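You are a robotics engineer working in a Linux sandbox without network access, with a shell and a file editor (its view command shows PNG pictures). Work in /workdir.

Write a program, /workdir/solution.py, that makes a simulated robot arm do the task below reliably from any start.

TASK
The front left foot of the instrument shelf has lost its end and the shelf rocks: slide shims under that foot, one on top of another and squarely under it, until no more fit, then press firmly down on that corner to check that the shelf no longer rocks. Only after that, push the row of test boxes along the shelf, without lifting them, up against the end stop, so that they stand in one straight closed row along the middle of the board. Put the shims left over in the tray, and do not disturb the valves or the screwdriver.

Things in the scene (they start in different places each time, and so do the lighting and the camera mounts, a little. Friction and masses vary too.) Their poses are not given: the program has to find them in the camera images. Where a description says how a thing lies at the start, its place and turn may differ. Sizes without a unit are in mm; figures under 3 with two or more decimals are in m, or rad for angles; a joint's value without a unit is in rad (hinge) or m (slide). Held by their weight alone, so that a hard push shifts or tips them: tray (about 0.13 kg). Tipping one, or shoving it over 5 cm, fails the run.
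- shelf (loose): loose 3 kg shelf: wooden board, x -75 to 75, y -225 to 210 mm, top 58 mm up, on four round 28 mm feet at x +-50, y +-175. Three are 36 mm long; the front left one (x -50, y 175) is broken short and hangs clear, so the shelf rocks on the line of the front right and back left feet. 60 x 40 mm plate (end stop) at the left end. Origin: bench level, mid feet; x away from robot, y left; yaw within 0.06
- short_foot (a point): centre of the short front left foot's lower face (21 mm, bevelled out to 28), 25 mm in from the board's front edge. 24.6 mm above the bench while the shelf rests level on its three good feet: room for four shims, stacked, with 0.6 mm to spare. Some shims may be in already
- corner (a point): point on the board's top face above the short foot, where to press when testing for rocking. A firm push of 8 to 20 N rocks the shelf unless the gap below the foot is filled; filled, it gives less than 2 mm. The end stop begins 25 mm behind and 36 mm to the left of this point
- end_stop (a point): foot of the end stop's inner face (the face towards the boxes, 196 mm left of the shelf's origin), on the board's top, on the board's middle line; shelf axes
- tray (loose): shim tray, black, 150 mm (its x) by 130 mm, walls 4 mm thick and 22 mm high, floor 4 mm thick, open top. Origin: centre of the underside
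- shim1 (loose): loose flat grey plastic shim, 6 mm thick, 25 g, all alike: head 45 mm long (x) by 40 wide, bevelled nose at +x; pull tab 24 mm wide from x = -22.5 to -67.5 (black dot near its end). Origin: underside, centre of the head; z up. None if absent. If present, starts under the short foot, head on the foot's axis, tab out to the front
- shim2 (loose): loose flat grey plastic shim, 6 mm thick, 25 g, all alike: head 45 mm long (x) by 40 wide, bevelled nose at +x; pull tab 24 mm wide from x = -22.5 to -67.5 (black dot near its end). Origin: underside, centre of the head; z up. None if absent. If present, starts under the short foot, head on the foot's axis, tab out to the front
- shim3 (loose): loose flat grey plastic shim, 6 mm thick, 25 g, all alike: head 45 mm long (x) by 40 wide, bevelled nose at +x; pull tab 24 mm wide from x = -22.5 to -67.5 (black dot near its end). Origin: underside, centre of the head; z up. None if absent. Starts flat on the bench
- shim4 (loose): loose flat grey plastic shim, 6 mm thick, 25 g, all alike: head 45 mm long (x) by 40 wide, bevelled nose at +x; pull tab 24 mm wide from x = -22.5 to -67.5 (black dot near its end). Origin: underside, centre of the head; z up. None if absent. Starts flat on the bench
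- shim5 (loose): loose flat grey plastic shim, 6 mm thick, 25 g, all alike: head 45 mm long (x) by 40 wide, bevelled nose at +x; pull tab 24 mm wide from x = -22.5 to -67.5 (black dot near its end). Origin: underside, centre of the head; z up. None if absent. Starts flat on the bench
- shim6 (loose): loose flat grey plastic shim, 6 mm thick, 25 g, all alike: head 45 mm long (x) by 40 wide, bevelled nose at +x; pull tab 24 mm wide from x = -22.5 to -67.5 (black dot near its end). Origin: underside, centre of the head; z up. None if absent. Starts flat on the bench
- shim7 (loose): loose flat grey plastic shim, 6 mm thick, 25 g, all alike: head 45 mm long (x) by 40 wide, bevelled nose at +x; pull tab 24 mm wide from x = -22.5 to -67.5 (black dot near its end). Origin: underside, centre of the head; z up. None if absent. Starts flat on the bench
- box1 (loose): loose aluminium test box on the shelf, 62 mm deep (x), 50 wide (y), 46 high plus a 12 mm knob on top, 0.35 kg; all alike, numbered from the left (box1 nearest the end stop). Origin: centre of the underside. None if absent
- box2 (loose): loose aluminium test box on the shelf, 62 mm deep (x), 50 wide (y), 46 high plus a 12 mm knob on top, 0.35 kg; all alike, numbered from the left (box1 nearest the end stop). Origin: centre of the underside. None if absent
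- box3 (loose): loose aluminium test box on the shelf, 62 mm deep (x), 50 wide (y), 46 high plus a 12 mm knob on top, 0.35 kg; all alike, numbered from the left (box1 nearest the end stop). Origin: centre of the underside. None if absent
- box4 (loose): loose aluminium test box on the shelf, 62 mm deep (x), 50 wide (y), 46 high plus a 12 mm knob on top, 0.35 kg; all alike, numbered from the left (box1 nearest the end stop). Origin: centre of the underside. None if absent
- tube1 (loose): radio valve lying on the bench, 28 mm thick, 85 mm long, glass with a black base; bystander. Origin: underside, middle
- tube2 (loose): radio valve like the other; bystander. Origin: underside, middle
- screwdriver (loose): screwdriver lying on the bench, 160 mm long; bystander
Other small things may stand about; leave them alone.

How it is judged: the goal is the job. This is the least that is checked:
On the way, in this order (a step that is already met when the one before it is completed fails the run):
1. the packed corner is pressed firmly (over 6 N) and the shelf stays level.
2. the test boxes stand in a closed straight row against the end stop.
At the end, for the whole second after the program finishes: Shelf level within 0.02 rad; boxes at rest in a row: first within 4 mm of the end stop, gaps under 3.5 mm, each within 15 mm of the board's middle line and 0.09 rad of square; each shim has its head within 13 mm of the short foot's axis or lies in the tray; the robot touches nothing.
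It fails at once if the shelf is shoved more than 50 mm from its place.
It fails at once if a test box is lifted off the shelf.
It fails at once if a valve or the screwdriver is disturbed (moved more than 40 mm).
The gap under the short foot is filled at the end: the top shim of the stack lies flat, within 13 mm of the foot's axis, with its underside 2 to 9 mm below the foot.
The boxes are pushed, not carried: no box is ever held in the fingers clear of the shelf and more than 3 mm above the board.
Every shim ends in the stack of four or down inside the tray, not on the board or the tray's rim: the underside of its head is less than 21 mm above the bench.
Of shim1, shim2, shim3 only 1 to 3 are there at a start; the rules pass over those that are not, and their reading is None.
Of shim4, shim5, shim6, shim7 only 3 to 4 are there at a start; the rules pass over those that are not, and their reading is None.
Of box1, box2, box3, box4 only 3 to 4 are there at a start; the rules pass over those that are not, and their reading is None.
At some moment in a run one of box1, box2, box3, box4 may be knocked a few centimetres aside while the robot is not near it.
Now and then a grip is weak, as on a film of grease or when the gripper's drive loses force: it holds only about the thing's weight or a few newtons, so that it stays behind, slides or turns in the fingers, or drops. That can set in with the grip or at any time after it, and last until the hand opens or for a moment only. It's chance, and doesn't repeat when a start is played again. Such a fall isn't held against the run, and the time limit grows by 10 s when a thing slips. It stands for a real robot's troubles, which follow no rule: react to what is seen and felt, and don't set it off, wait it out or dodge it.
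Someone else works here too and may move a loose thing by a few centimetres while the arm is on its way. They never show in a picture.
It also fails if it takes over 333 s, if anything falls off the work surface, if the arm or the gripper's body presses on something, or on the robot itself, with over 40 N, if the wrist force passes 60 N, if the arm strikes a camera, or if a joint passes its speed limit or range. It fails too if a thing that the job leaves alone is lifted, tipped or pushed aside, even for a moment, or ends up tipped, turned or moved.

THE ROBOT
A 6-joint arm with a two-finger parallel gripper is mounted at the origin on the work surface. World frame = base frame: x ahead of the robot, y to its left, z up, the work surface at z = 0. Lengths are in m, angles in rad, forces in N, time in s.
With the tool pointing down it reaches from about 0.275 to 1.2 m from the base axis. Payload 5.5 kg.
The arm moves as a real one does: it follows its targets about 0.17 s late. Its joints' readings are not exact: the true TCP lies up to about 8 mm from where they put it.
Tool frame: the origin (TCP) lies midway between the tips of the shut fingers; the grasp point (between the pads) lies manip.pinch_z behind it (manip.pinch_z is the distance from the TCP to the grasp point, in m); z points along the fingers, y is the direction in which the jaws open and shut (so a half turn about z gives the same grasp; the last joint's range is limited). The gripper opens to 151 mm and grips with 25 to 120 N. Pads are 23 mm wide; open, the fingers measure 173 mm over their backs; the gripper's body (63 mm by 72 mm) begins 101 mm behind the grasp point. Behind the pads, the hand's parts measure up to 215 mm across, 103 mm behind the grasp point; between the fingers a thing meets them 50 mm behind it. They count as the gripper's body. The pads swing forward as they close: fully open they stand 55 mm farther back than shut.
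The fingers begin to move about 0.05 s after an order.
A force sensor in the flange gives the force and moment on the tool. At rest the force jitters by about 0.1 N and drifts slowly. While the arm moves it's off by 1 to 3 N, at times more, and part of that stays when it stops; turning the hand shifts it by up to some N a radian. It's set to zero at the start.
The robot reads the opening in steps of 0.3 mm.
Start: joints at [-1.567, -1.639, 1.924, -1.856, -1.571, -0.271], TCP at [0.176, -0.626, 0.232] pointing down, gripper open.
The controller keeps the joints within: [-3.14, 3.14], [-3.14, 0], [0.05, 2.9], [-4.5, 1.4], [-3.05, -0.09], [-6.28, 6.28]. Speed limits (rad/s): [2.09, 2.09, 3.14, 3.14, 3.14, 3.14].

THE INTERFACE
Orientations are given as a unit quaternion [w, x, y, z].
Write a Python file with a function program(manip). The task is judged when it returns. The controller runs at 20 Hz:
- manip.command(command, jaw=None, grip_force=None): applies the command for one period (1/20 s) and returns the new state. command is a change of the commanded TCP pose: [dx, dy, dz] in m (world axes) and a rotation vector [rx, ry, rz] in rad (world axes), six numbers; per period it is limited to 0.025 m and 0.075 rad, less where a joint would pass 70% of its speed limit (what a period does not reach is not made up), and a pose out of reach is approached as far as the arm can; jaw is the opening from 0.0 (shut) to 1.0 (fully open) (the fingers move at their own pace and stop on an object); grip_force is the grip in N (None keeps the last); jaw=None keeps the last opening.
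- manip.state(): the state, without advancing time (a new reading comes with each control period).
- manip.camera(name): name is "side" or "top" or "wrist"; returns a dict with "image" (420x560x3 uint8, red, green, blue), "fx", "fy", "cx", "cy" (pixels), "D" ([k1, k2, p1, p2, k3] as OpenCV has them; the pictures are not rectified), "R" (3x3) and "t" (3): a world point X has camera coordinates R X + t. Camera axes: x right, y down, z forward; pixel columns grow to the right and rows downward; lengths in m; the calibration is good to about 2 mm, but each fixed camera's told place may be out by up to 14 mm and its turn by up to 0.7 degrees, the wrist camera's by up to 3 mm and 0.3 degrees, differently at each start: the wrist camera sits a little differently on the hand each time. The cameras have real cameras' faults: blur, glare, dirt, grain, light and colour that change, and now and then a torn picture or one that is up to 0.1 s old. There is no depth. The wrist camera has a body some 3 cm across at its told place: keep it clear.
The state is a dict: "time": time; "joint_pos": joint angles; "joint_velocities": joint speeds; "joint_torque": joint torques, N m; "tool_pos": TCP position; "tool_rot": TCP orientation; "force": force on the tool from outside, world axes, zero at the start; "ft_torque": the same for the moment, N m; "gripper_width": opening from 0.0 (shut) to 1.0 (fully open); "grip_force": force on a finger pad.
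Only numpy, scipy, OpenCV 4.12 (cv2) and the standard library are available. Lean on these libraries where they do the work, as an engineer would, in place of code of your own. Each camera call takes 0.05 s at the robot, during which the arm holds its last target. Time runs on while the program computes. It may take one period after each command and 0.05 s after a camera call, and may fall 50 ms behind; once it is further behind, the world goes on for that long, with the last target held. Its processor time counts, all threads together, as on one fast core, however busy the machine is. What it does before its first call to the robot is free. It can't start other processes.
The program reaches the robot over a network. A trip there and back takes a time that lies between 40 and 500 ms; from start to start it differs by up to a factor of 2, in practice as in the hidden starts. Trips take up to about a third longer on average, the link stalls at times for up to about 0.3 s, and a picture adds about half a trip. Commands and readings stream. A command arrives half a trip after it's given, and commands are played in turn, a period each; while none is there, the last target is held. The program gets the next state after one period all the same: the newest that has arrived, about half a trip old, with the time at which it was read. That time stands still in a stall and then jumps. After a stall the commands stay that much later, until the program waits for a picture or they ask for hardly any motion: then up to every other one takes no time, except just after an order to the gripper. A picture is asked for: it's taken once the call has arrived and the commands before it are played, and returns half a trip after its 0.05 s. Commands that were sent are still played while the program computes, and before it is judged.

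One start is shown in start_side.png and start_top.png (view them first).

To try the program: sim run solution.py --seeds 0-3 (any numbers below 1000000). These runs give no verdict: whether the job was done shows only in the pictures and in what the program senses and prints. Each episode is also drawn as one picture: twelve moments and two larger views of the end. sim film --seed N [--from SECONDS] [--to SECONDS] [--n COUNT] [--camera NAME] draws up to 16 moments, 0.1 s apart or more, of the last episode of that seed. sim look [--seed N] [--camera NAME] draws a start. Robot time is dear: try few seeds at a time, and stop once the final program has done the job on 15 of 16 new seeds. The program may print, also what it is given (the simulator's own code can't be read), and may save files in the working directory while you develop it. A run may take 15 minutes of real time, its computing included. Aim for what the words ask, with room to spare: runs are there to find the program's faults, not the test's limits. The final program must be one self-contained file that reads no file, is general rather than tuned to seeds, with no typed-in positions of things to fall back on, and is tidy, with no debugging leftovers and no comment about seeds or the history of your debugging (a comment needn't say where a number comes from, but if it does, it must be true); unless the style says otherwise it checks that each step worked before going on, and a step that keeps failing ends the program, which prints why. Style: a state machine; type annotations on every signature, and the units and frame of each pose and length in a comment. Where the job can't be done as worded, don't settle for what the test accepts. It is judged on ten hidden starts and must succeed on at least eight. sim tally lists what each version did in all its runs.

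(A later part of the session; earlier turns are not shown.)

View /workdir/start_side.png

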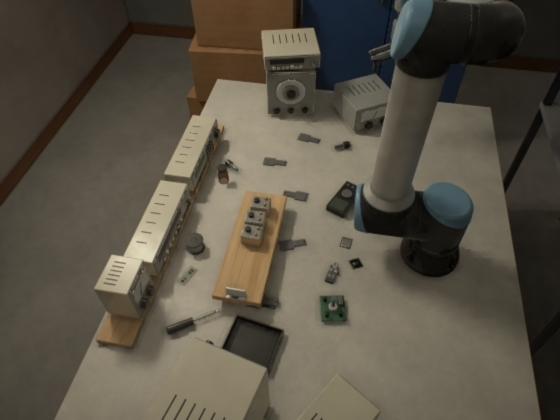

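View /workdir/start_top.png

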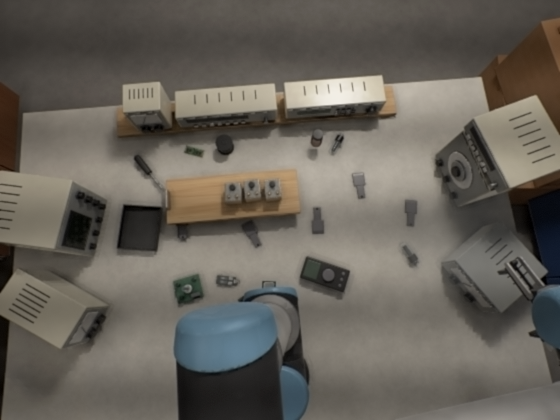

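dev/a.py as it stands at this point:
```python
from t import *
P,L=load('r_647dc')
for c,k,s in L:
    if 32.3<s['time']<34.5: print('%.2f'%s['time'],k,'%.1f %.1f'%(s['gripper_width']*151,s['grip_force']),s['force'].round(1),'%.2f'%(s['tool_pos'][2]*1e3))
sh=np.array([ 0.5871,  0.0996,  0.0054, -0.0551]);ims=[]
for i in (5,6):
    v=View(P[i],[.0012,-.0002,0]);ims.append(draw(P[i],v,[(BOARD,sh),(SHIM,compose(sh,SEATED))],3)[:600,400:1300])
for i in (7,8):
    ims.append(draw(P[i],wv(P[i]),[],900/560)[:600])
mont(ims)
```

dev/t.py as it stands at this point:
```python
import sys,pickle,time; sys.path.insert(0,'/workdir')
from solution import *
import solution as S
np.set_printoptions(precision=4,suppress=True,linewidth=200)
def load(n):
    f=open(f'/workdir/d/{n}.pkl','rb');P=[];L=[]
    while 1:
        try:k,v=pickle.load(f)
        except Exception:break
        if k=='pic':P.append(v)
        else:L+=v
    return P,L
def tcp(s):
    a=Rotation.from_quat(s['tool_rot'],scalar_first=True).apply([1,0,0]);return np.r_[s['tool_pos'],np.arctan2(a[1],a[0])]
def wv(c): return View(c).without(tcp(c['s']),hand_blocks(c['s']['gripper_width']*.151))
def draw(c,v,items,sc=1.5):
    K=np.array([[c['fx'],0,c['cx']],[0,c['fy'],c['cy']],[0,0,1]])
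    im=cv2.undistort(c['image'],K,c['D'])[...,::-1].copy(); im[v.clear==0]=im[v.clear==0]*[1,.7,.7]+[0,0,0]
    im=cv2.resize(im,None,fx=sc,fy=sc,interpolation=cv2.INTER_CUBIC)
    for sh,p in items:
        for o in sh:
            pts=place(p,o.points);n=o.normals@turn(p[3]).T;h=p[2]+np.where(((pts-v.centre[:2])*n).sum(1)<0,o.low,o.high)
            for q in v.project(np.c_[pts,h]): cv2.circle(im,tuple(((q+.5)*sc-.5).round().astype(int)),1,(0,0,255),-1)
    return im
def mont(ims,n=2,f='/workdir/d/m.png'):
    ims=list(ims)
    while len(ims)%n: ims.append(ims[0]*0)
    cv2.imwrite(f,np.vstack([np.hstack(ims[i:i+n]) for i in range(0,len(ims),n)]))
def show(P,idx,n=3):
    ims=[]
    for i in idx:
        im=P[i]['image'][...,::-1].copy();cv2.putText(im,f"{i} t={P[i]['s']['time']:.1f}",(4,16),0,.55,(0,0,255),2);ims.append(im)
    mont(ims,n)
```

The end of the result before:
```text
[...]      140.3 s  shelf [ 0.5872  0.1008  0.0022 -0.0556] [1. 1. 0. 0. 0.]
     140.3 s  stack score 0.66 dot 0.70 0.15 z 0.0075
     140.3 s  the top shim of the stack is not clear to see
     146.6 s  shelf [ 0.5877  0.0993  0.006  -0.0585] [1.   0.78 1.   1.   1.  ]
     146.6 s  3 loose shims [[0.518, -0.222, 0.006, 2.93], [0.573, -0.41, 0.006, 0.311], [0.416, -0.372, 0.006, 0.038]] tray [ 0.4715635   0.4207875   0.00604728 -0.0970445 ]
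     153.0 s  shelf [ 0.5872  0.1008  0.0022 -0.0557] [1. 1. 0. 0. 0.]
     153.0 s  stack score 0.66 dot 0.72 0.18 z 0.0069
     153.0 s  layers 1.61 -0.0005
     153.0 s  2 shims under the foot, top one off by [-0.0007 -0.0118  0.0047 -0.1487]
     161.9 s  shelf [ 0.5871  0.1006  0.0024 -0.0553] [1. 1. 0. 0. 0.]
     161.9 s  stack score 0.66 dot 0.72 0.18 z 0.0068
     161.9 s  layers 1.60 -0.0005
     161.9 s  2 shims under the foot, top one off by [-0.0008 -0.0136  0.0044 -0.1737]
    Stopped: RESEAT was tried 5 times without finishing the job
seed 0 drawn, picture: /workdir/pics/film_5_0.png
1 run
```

```bash
cd /workdir/dev; cat > a.py <<'E'
from t import *
P,L=load('r_647dc')
ims=[]
for i,c in enumerate(P):
    if 39<c['s']['time']<115:
        im=cv2.resize(c['image'][:260,140:420,::-1],None,fx=1.3,fy=1.3,interpolation=cv2.INTER_CUBIC);cv2.putText(im,f"{i} t={P[i]['s']['time']:.1f}",(4,16),0,.55,(0,0,255),2);ims.append(im)
mont(ims,5)
E
python3 a.py
```

View /workdir/d/m.png

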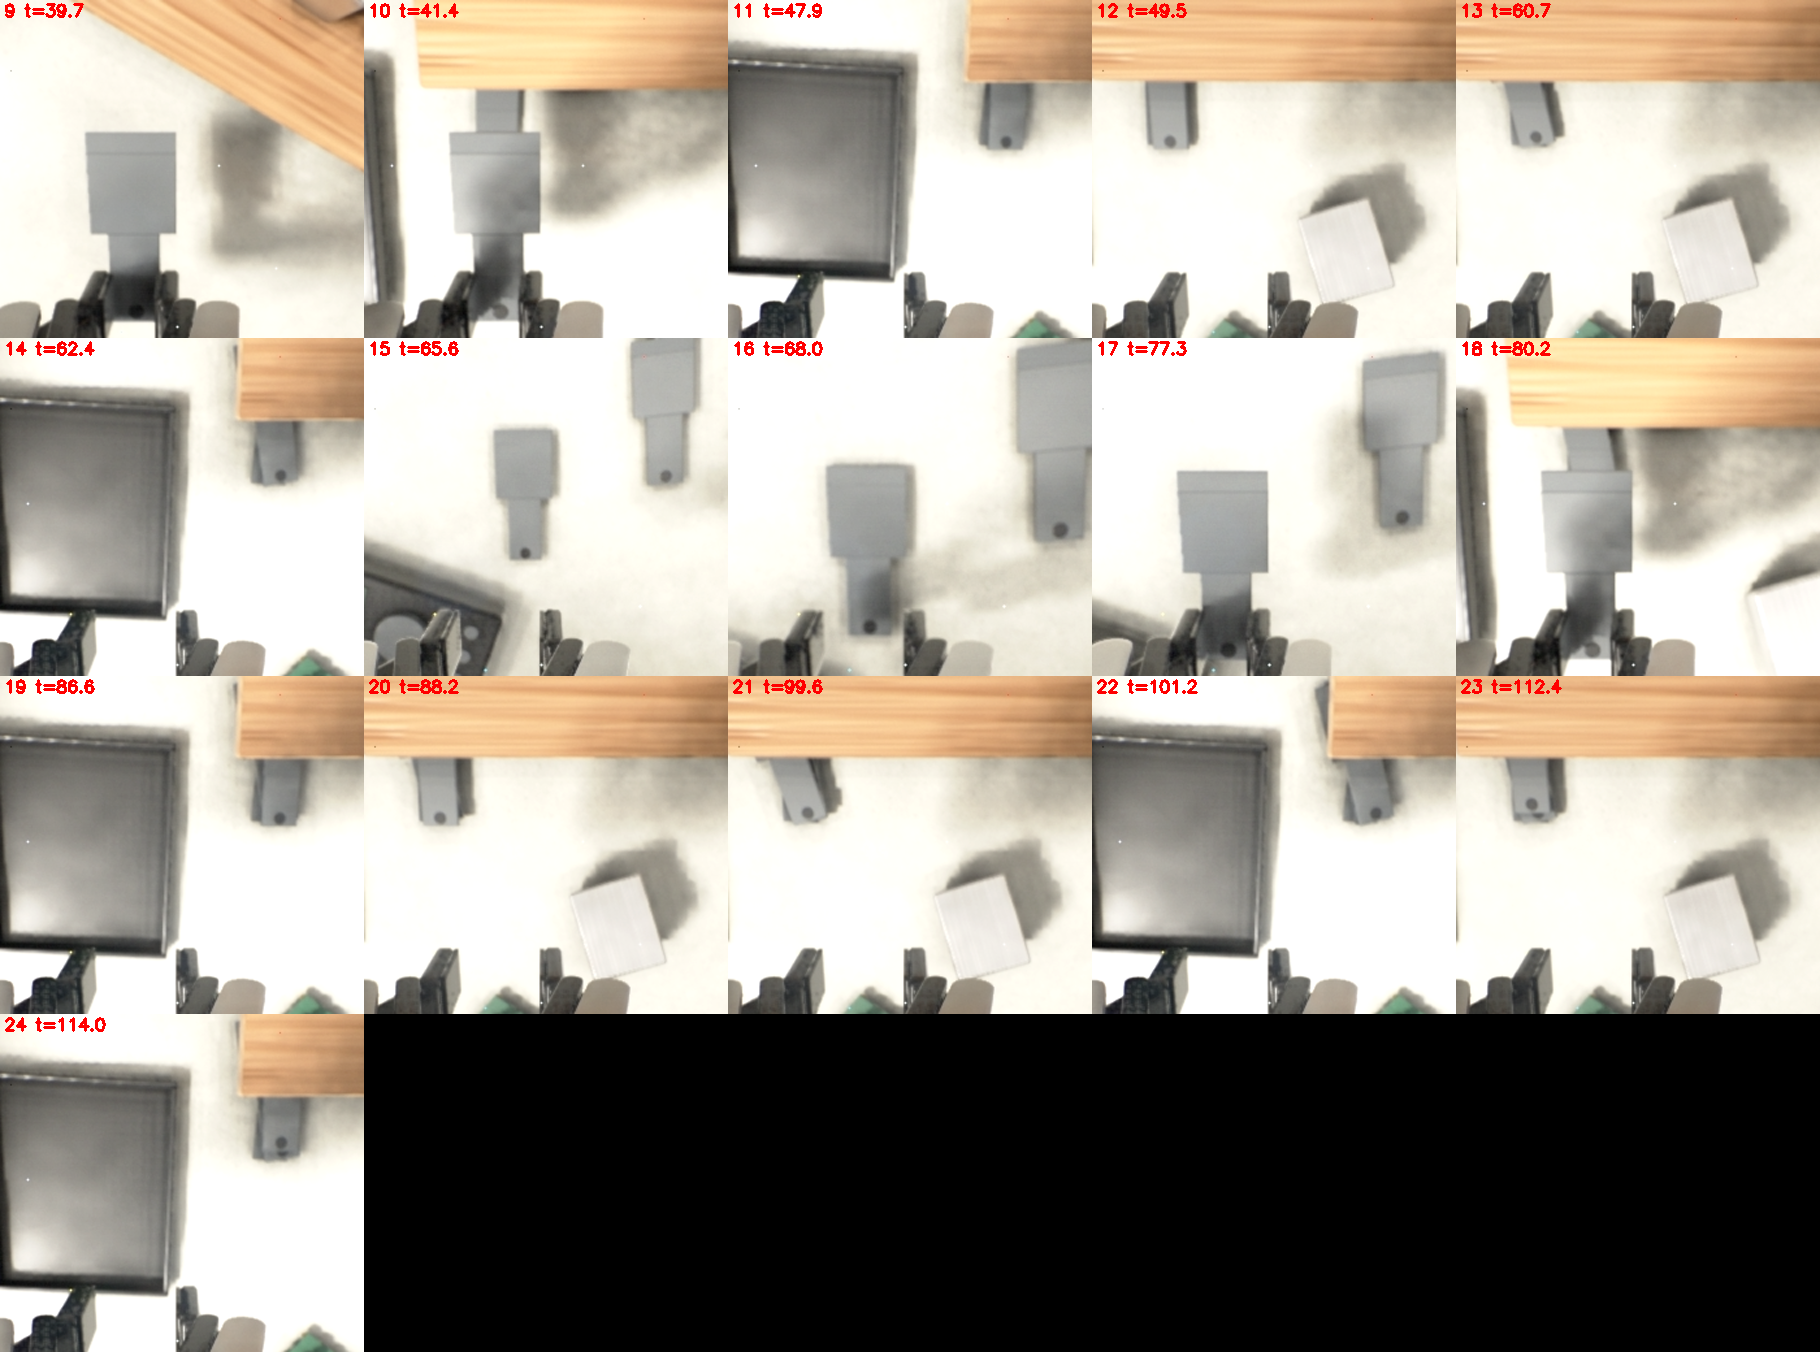

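```bash
cd /workdir; sim film --seed 0 --from 45.5 --to 48.5 --n 12 --camera side; sim film --seed 0 --from 45.5 --to 48.5 --n 12 --camera wrist
```

View /workdir/pics/film_5_0.png

```text
picture: /workdir/pics/part_1_0.png
picture: /workdir/pics/part_2_0.png
```

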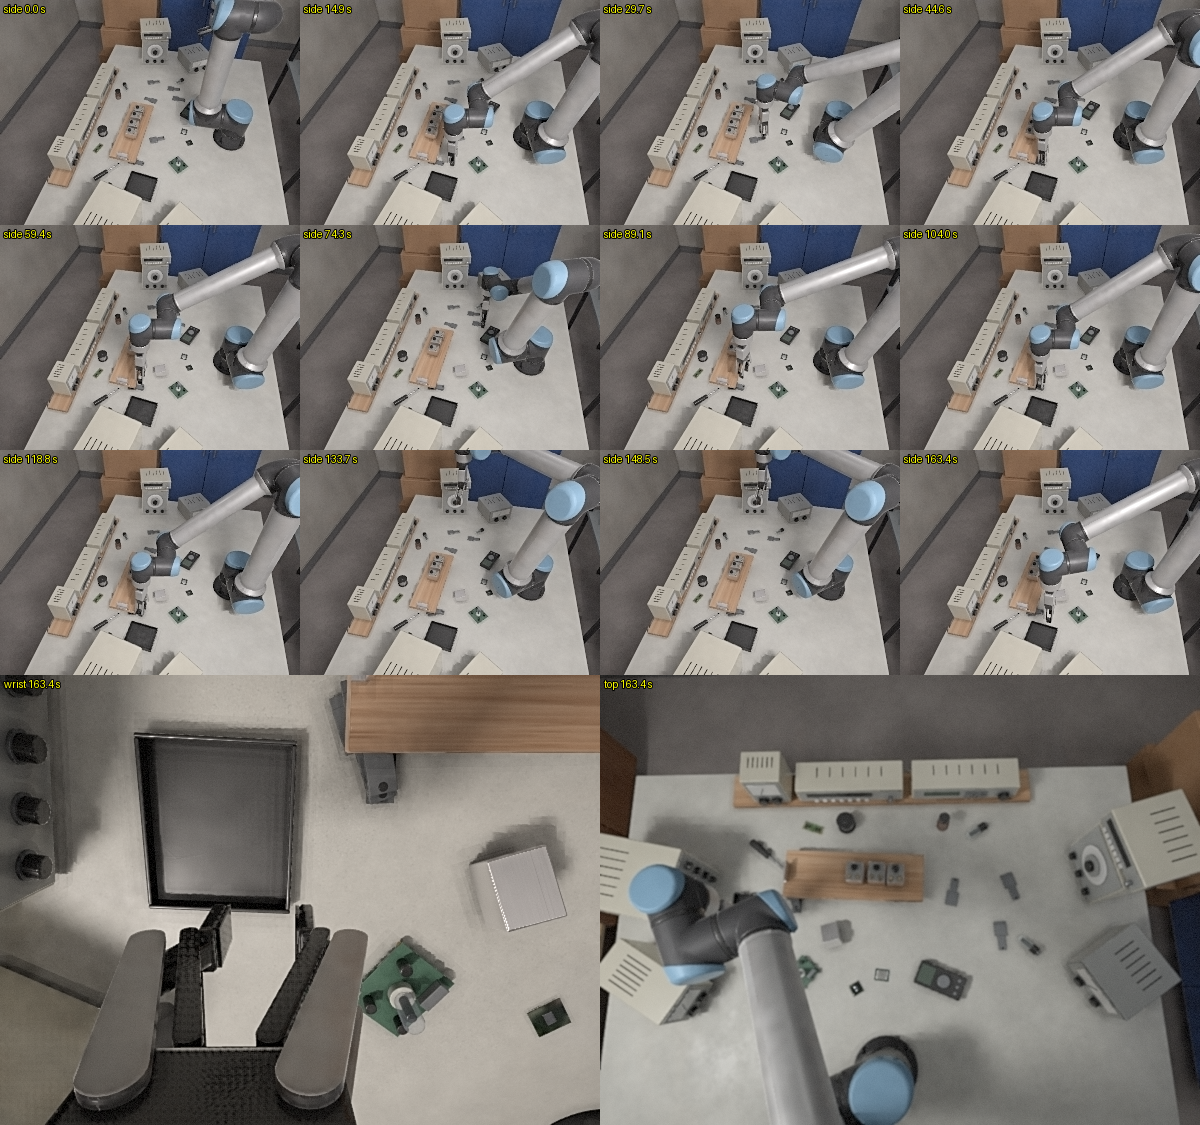

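View /workdir/pics/part_1_0.png

View /workdir/pics/film_4_0.png

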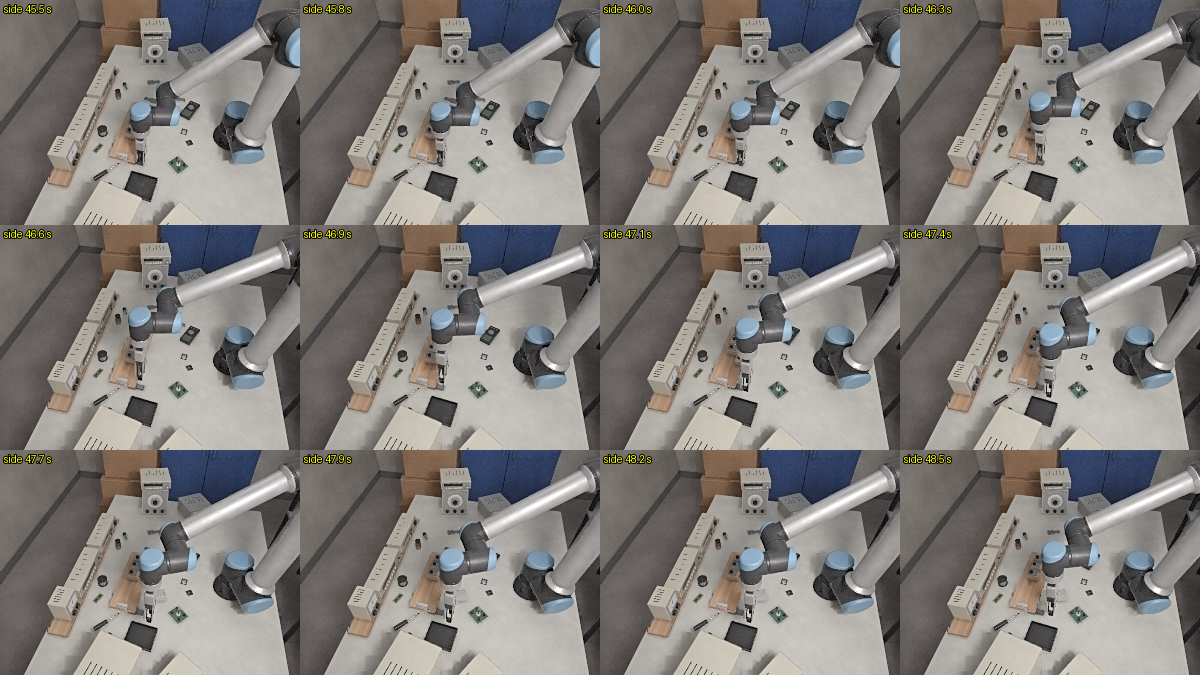

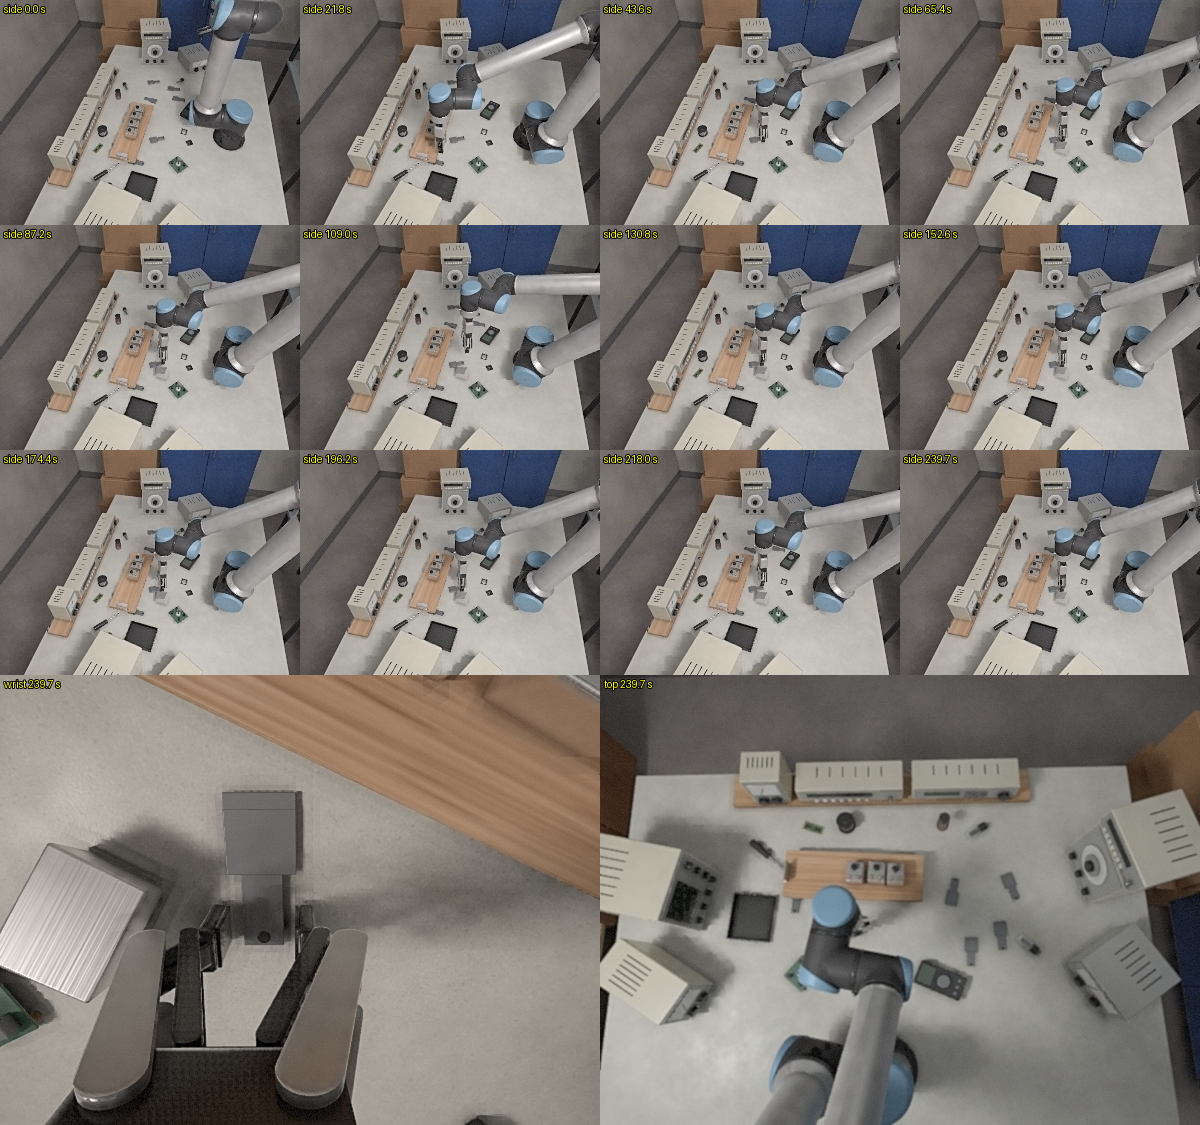

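```bash
cd /workdir; sim film --seed 0 --from 46.8 --to 47.5 --n 8 --camera wrist;  sim film --seed 0 --from 46.8 --to 47.5 --n 8 --camera top; python3 -c "
import cv2,numpy as np
a=cv2.imread('pics/part_3_0.png');b=cv2.imread('pics/part_4_0.png');print(a.shape,b.shape);cv2.imwrite('d/m.png',cv2.resize(np.vstack([a,b]),None,fx=1.6,fy=1.6,interpolation=cv2.INTER_CUBIC))"
```

View /workdir/d/m.png

```text
picture: /workdir/pics/part_3_0.png
picture: /workdir/pics/part_4_0.png
(900, 1200, 3) (900, 1200, 3)
```

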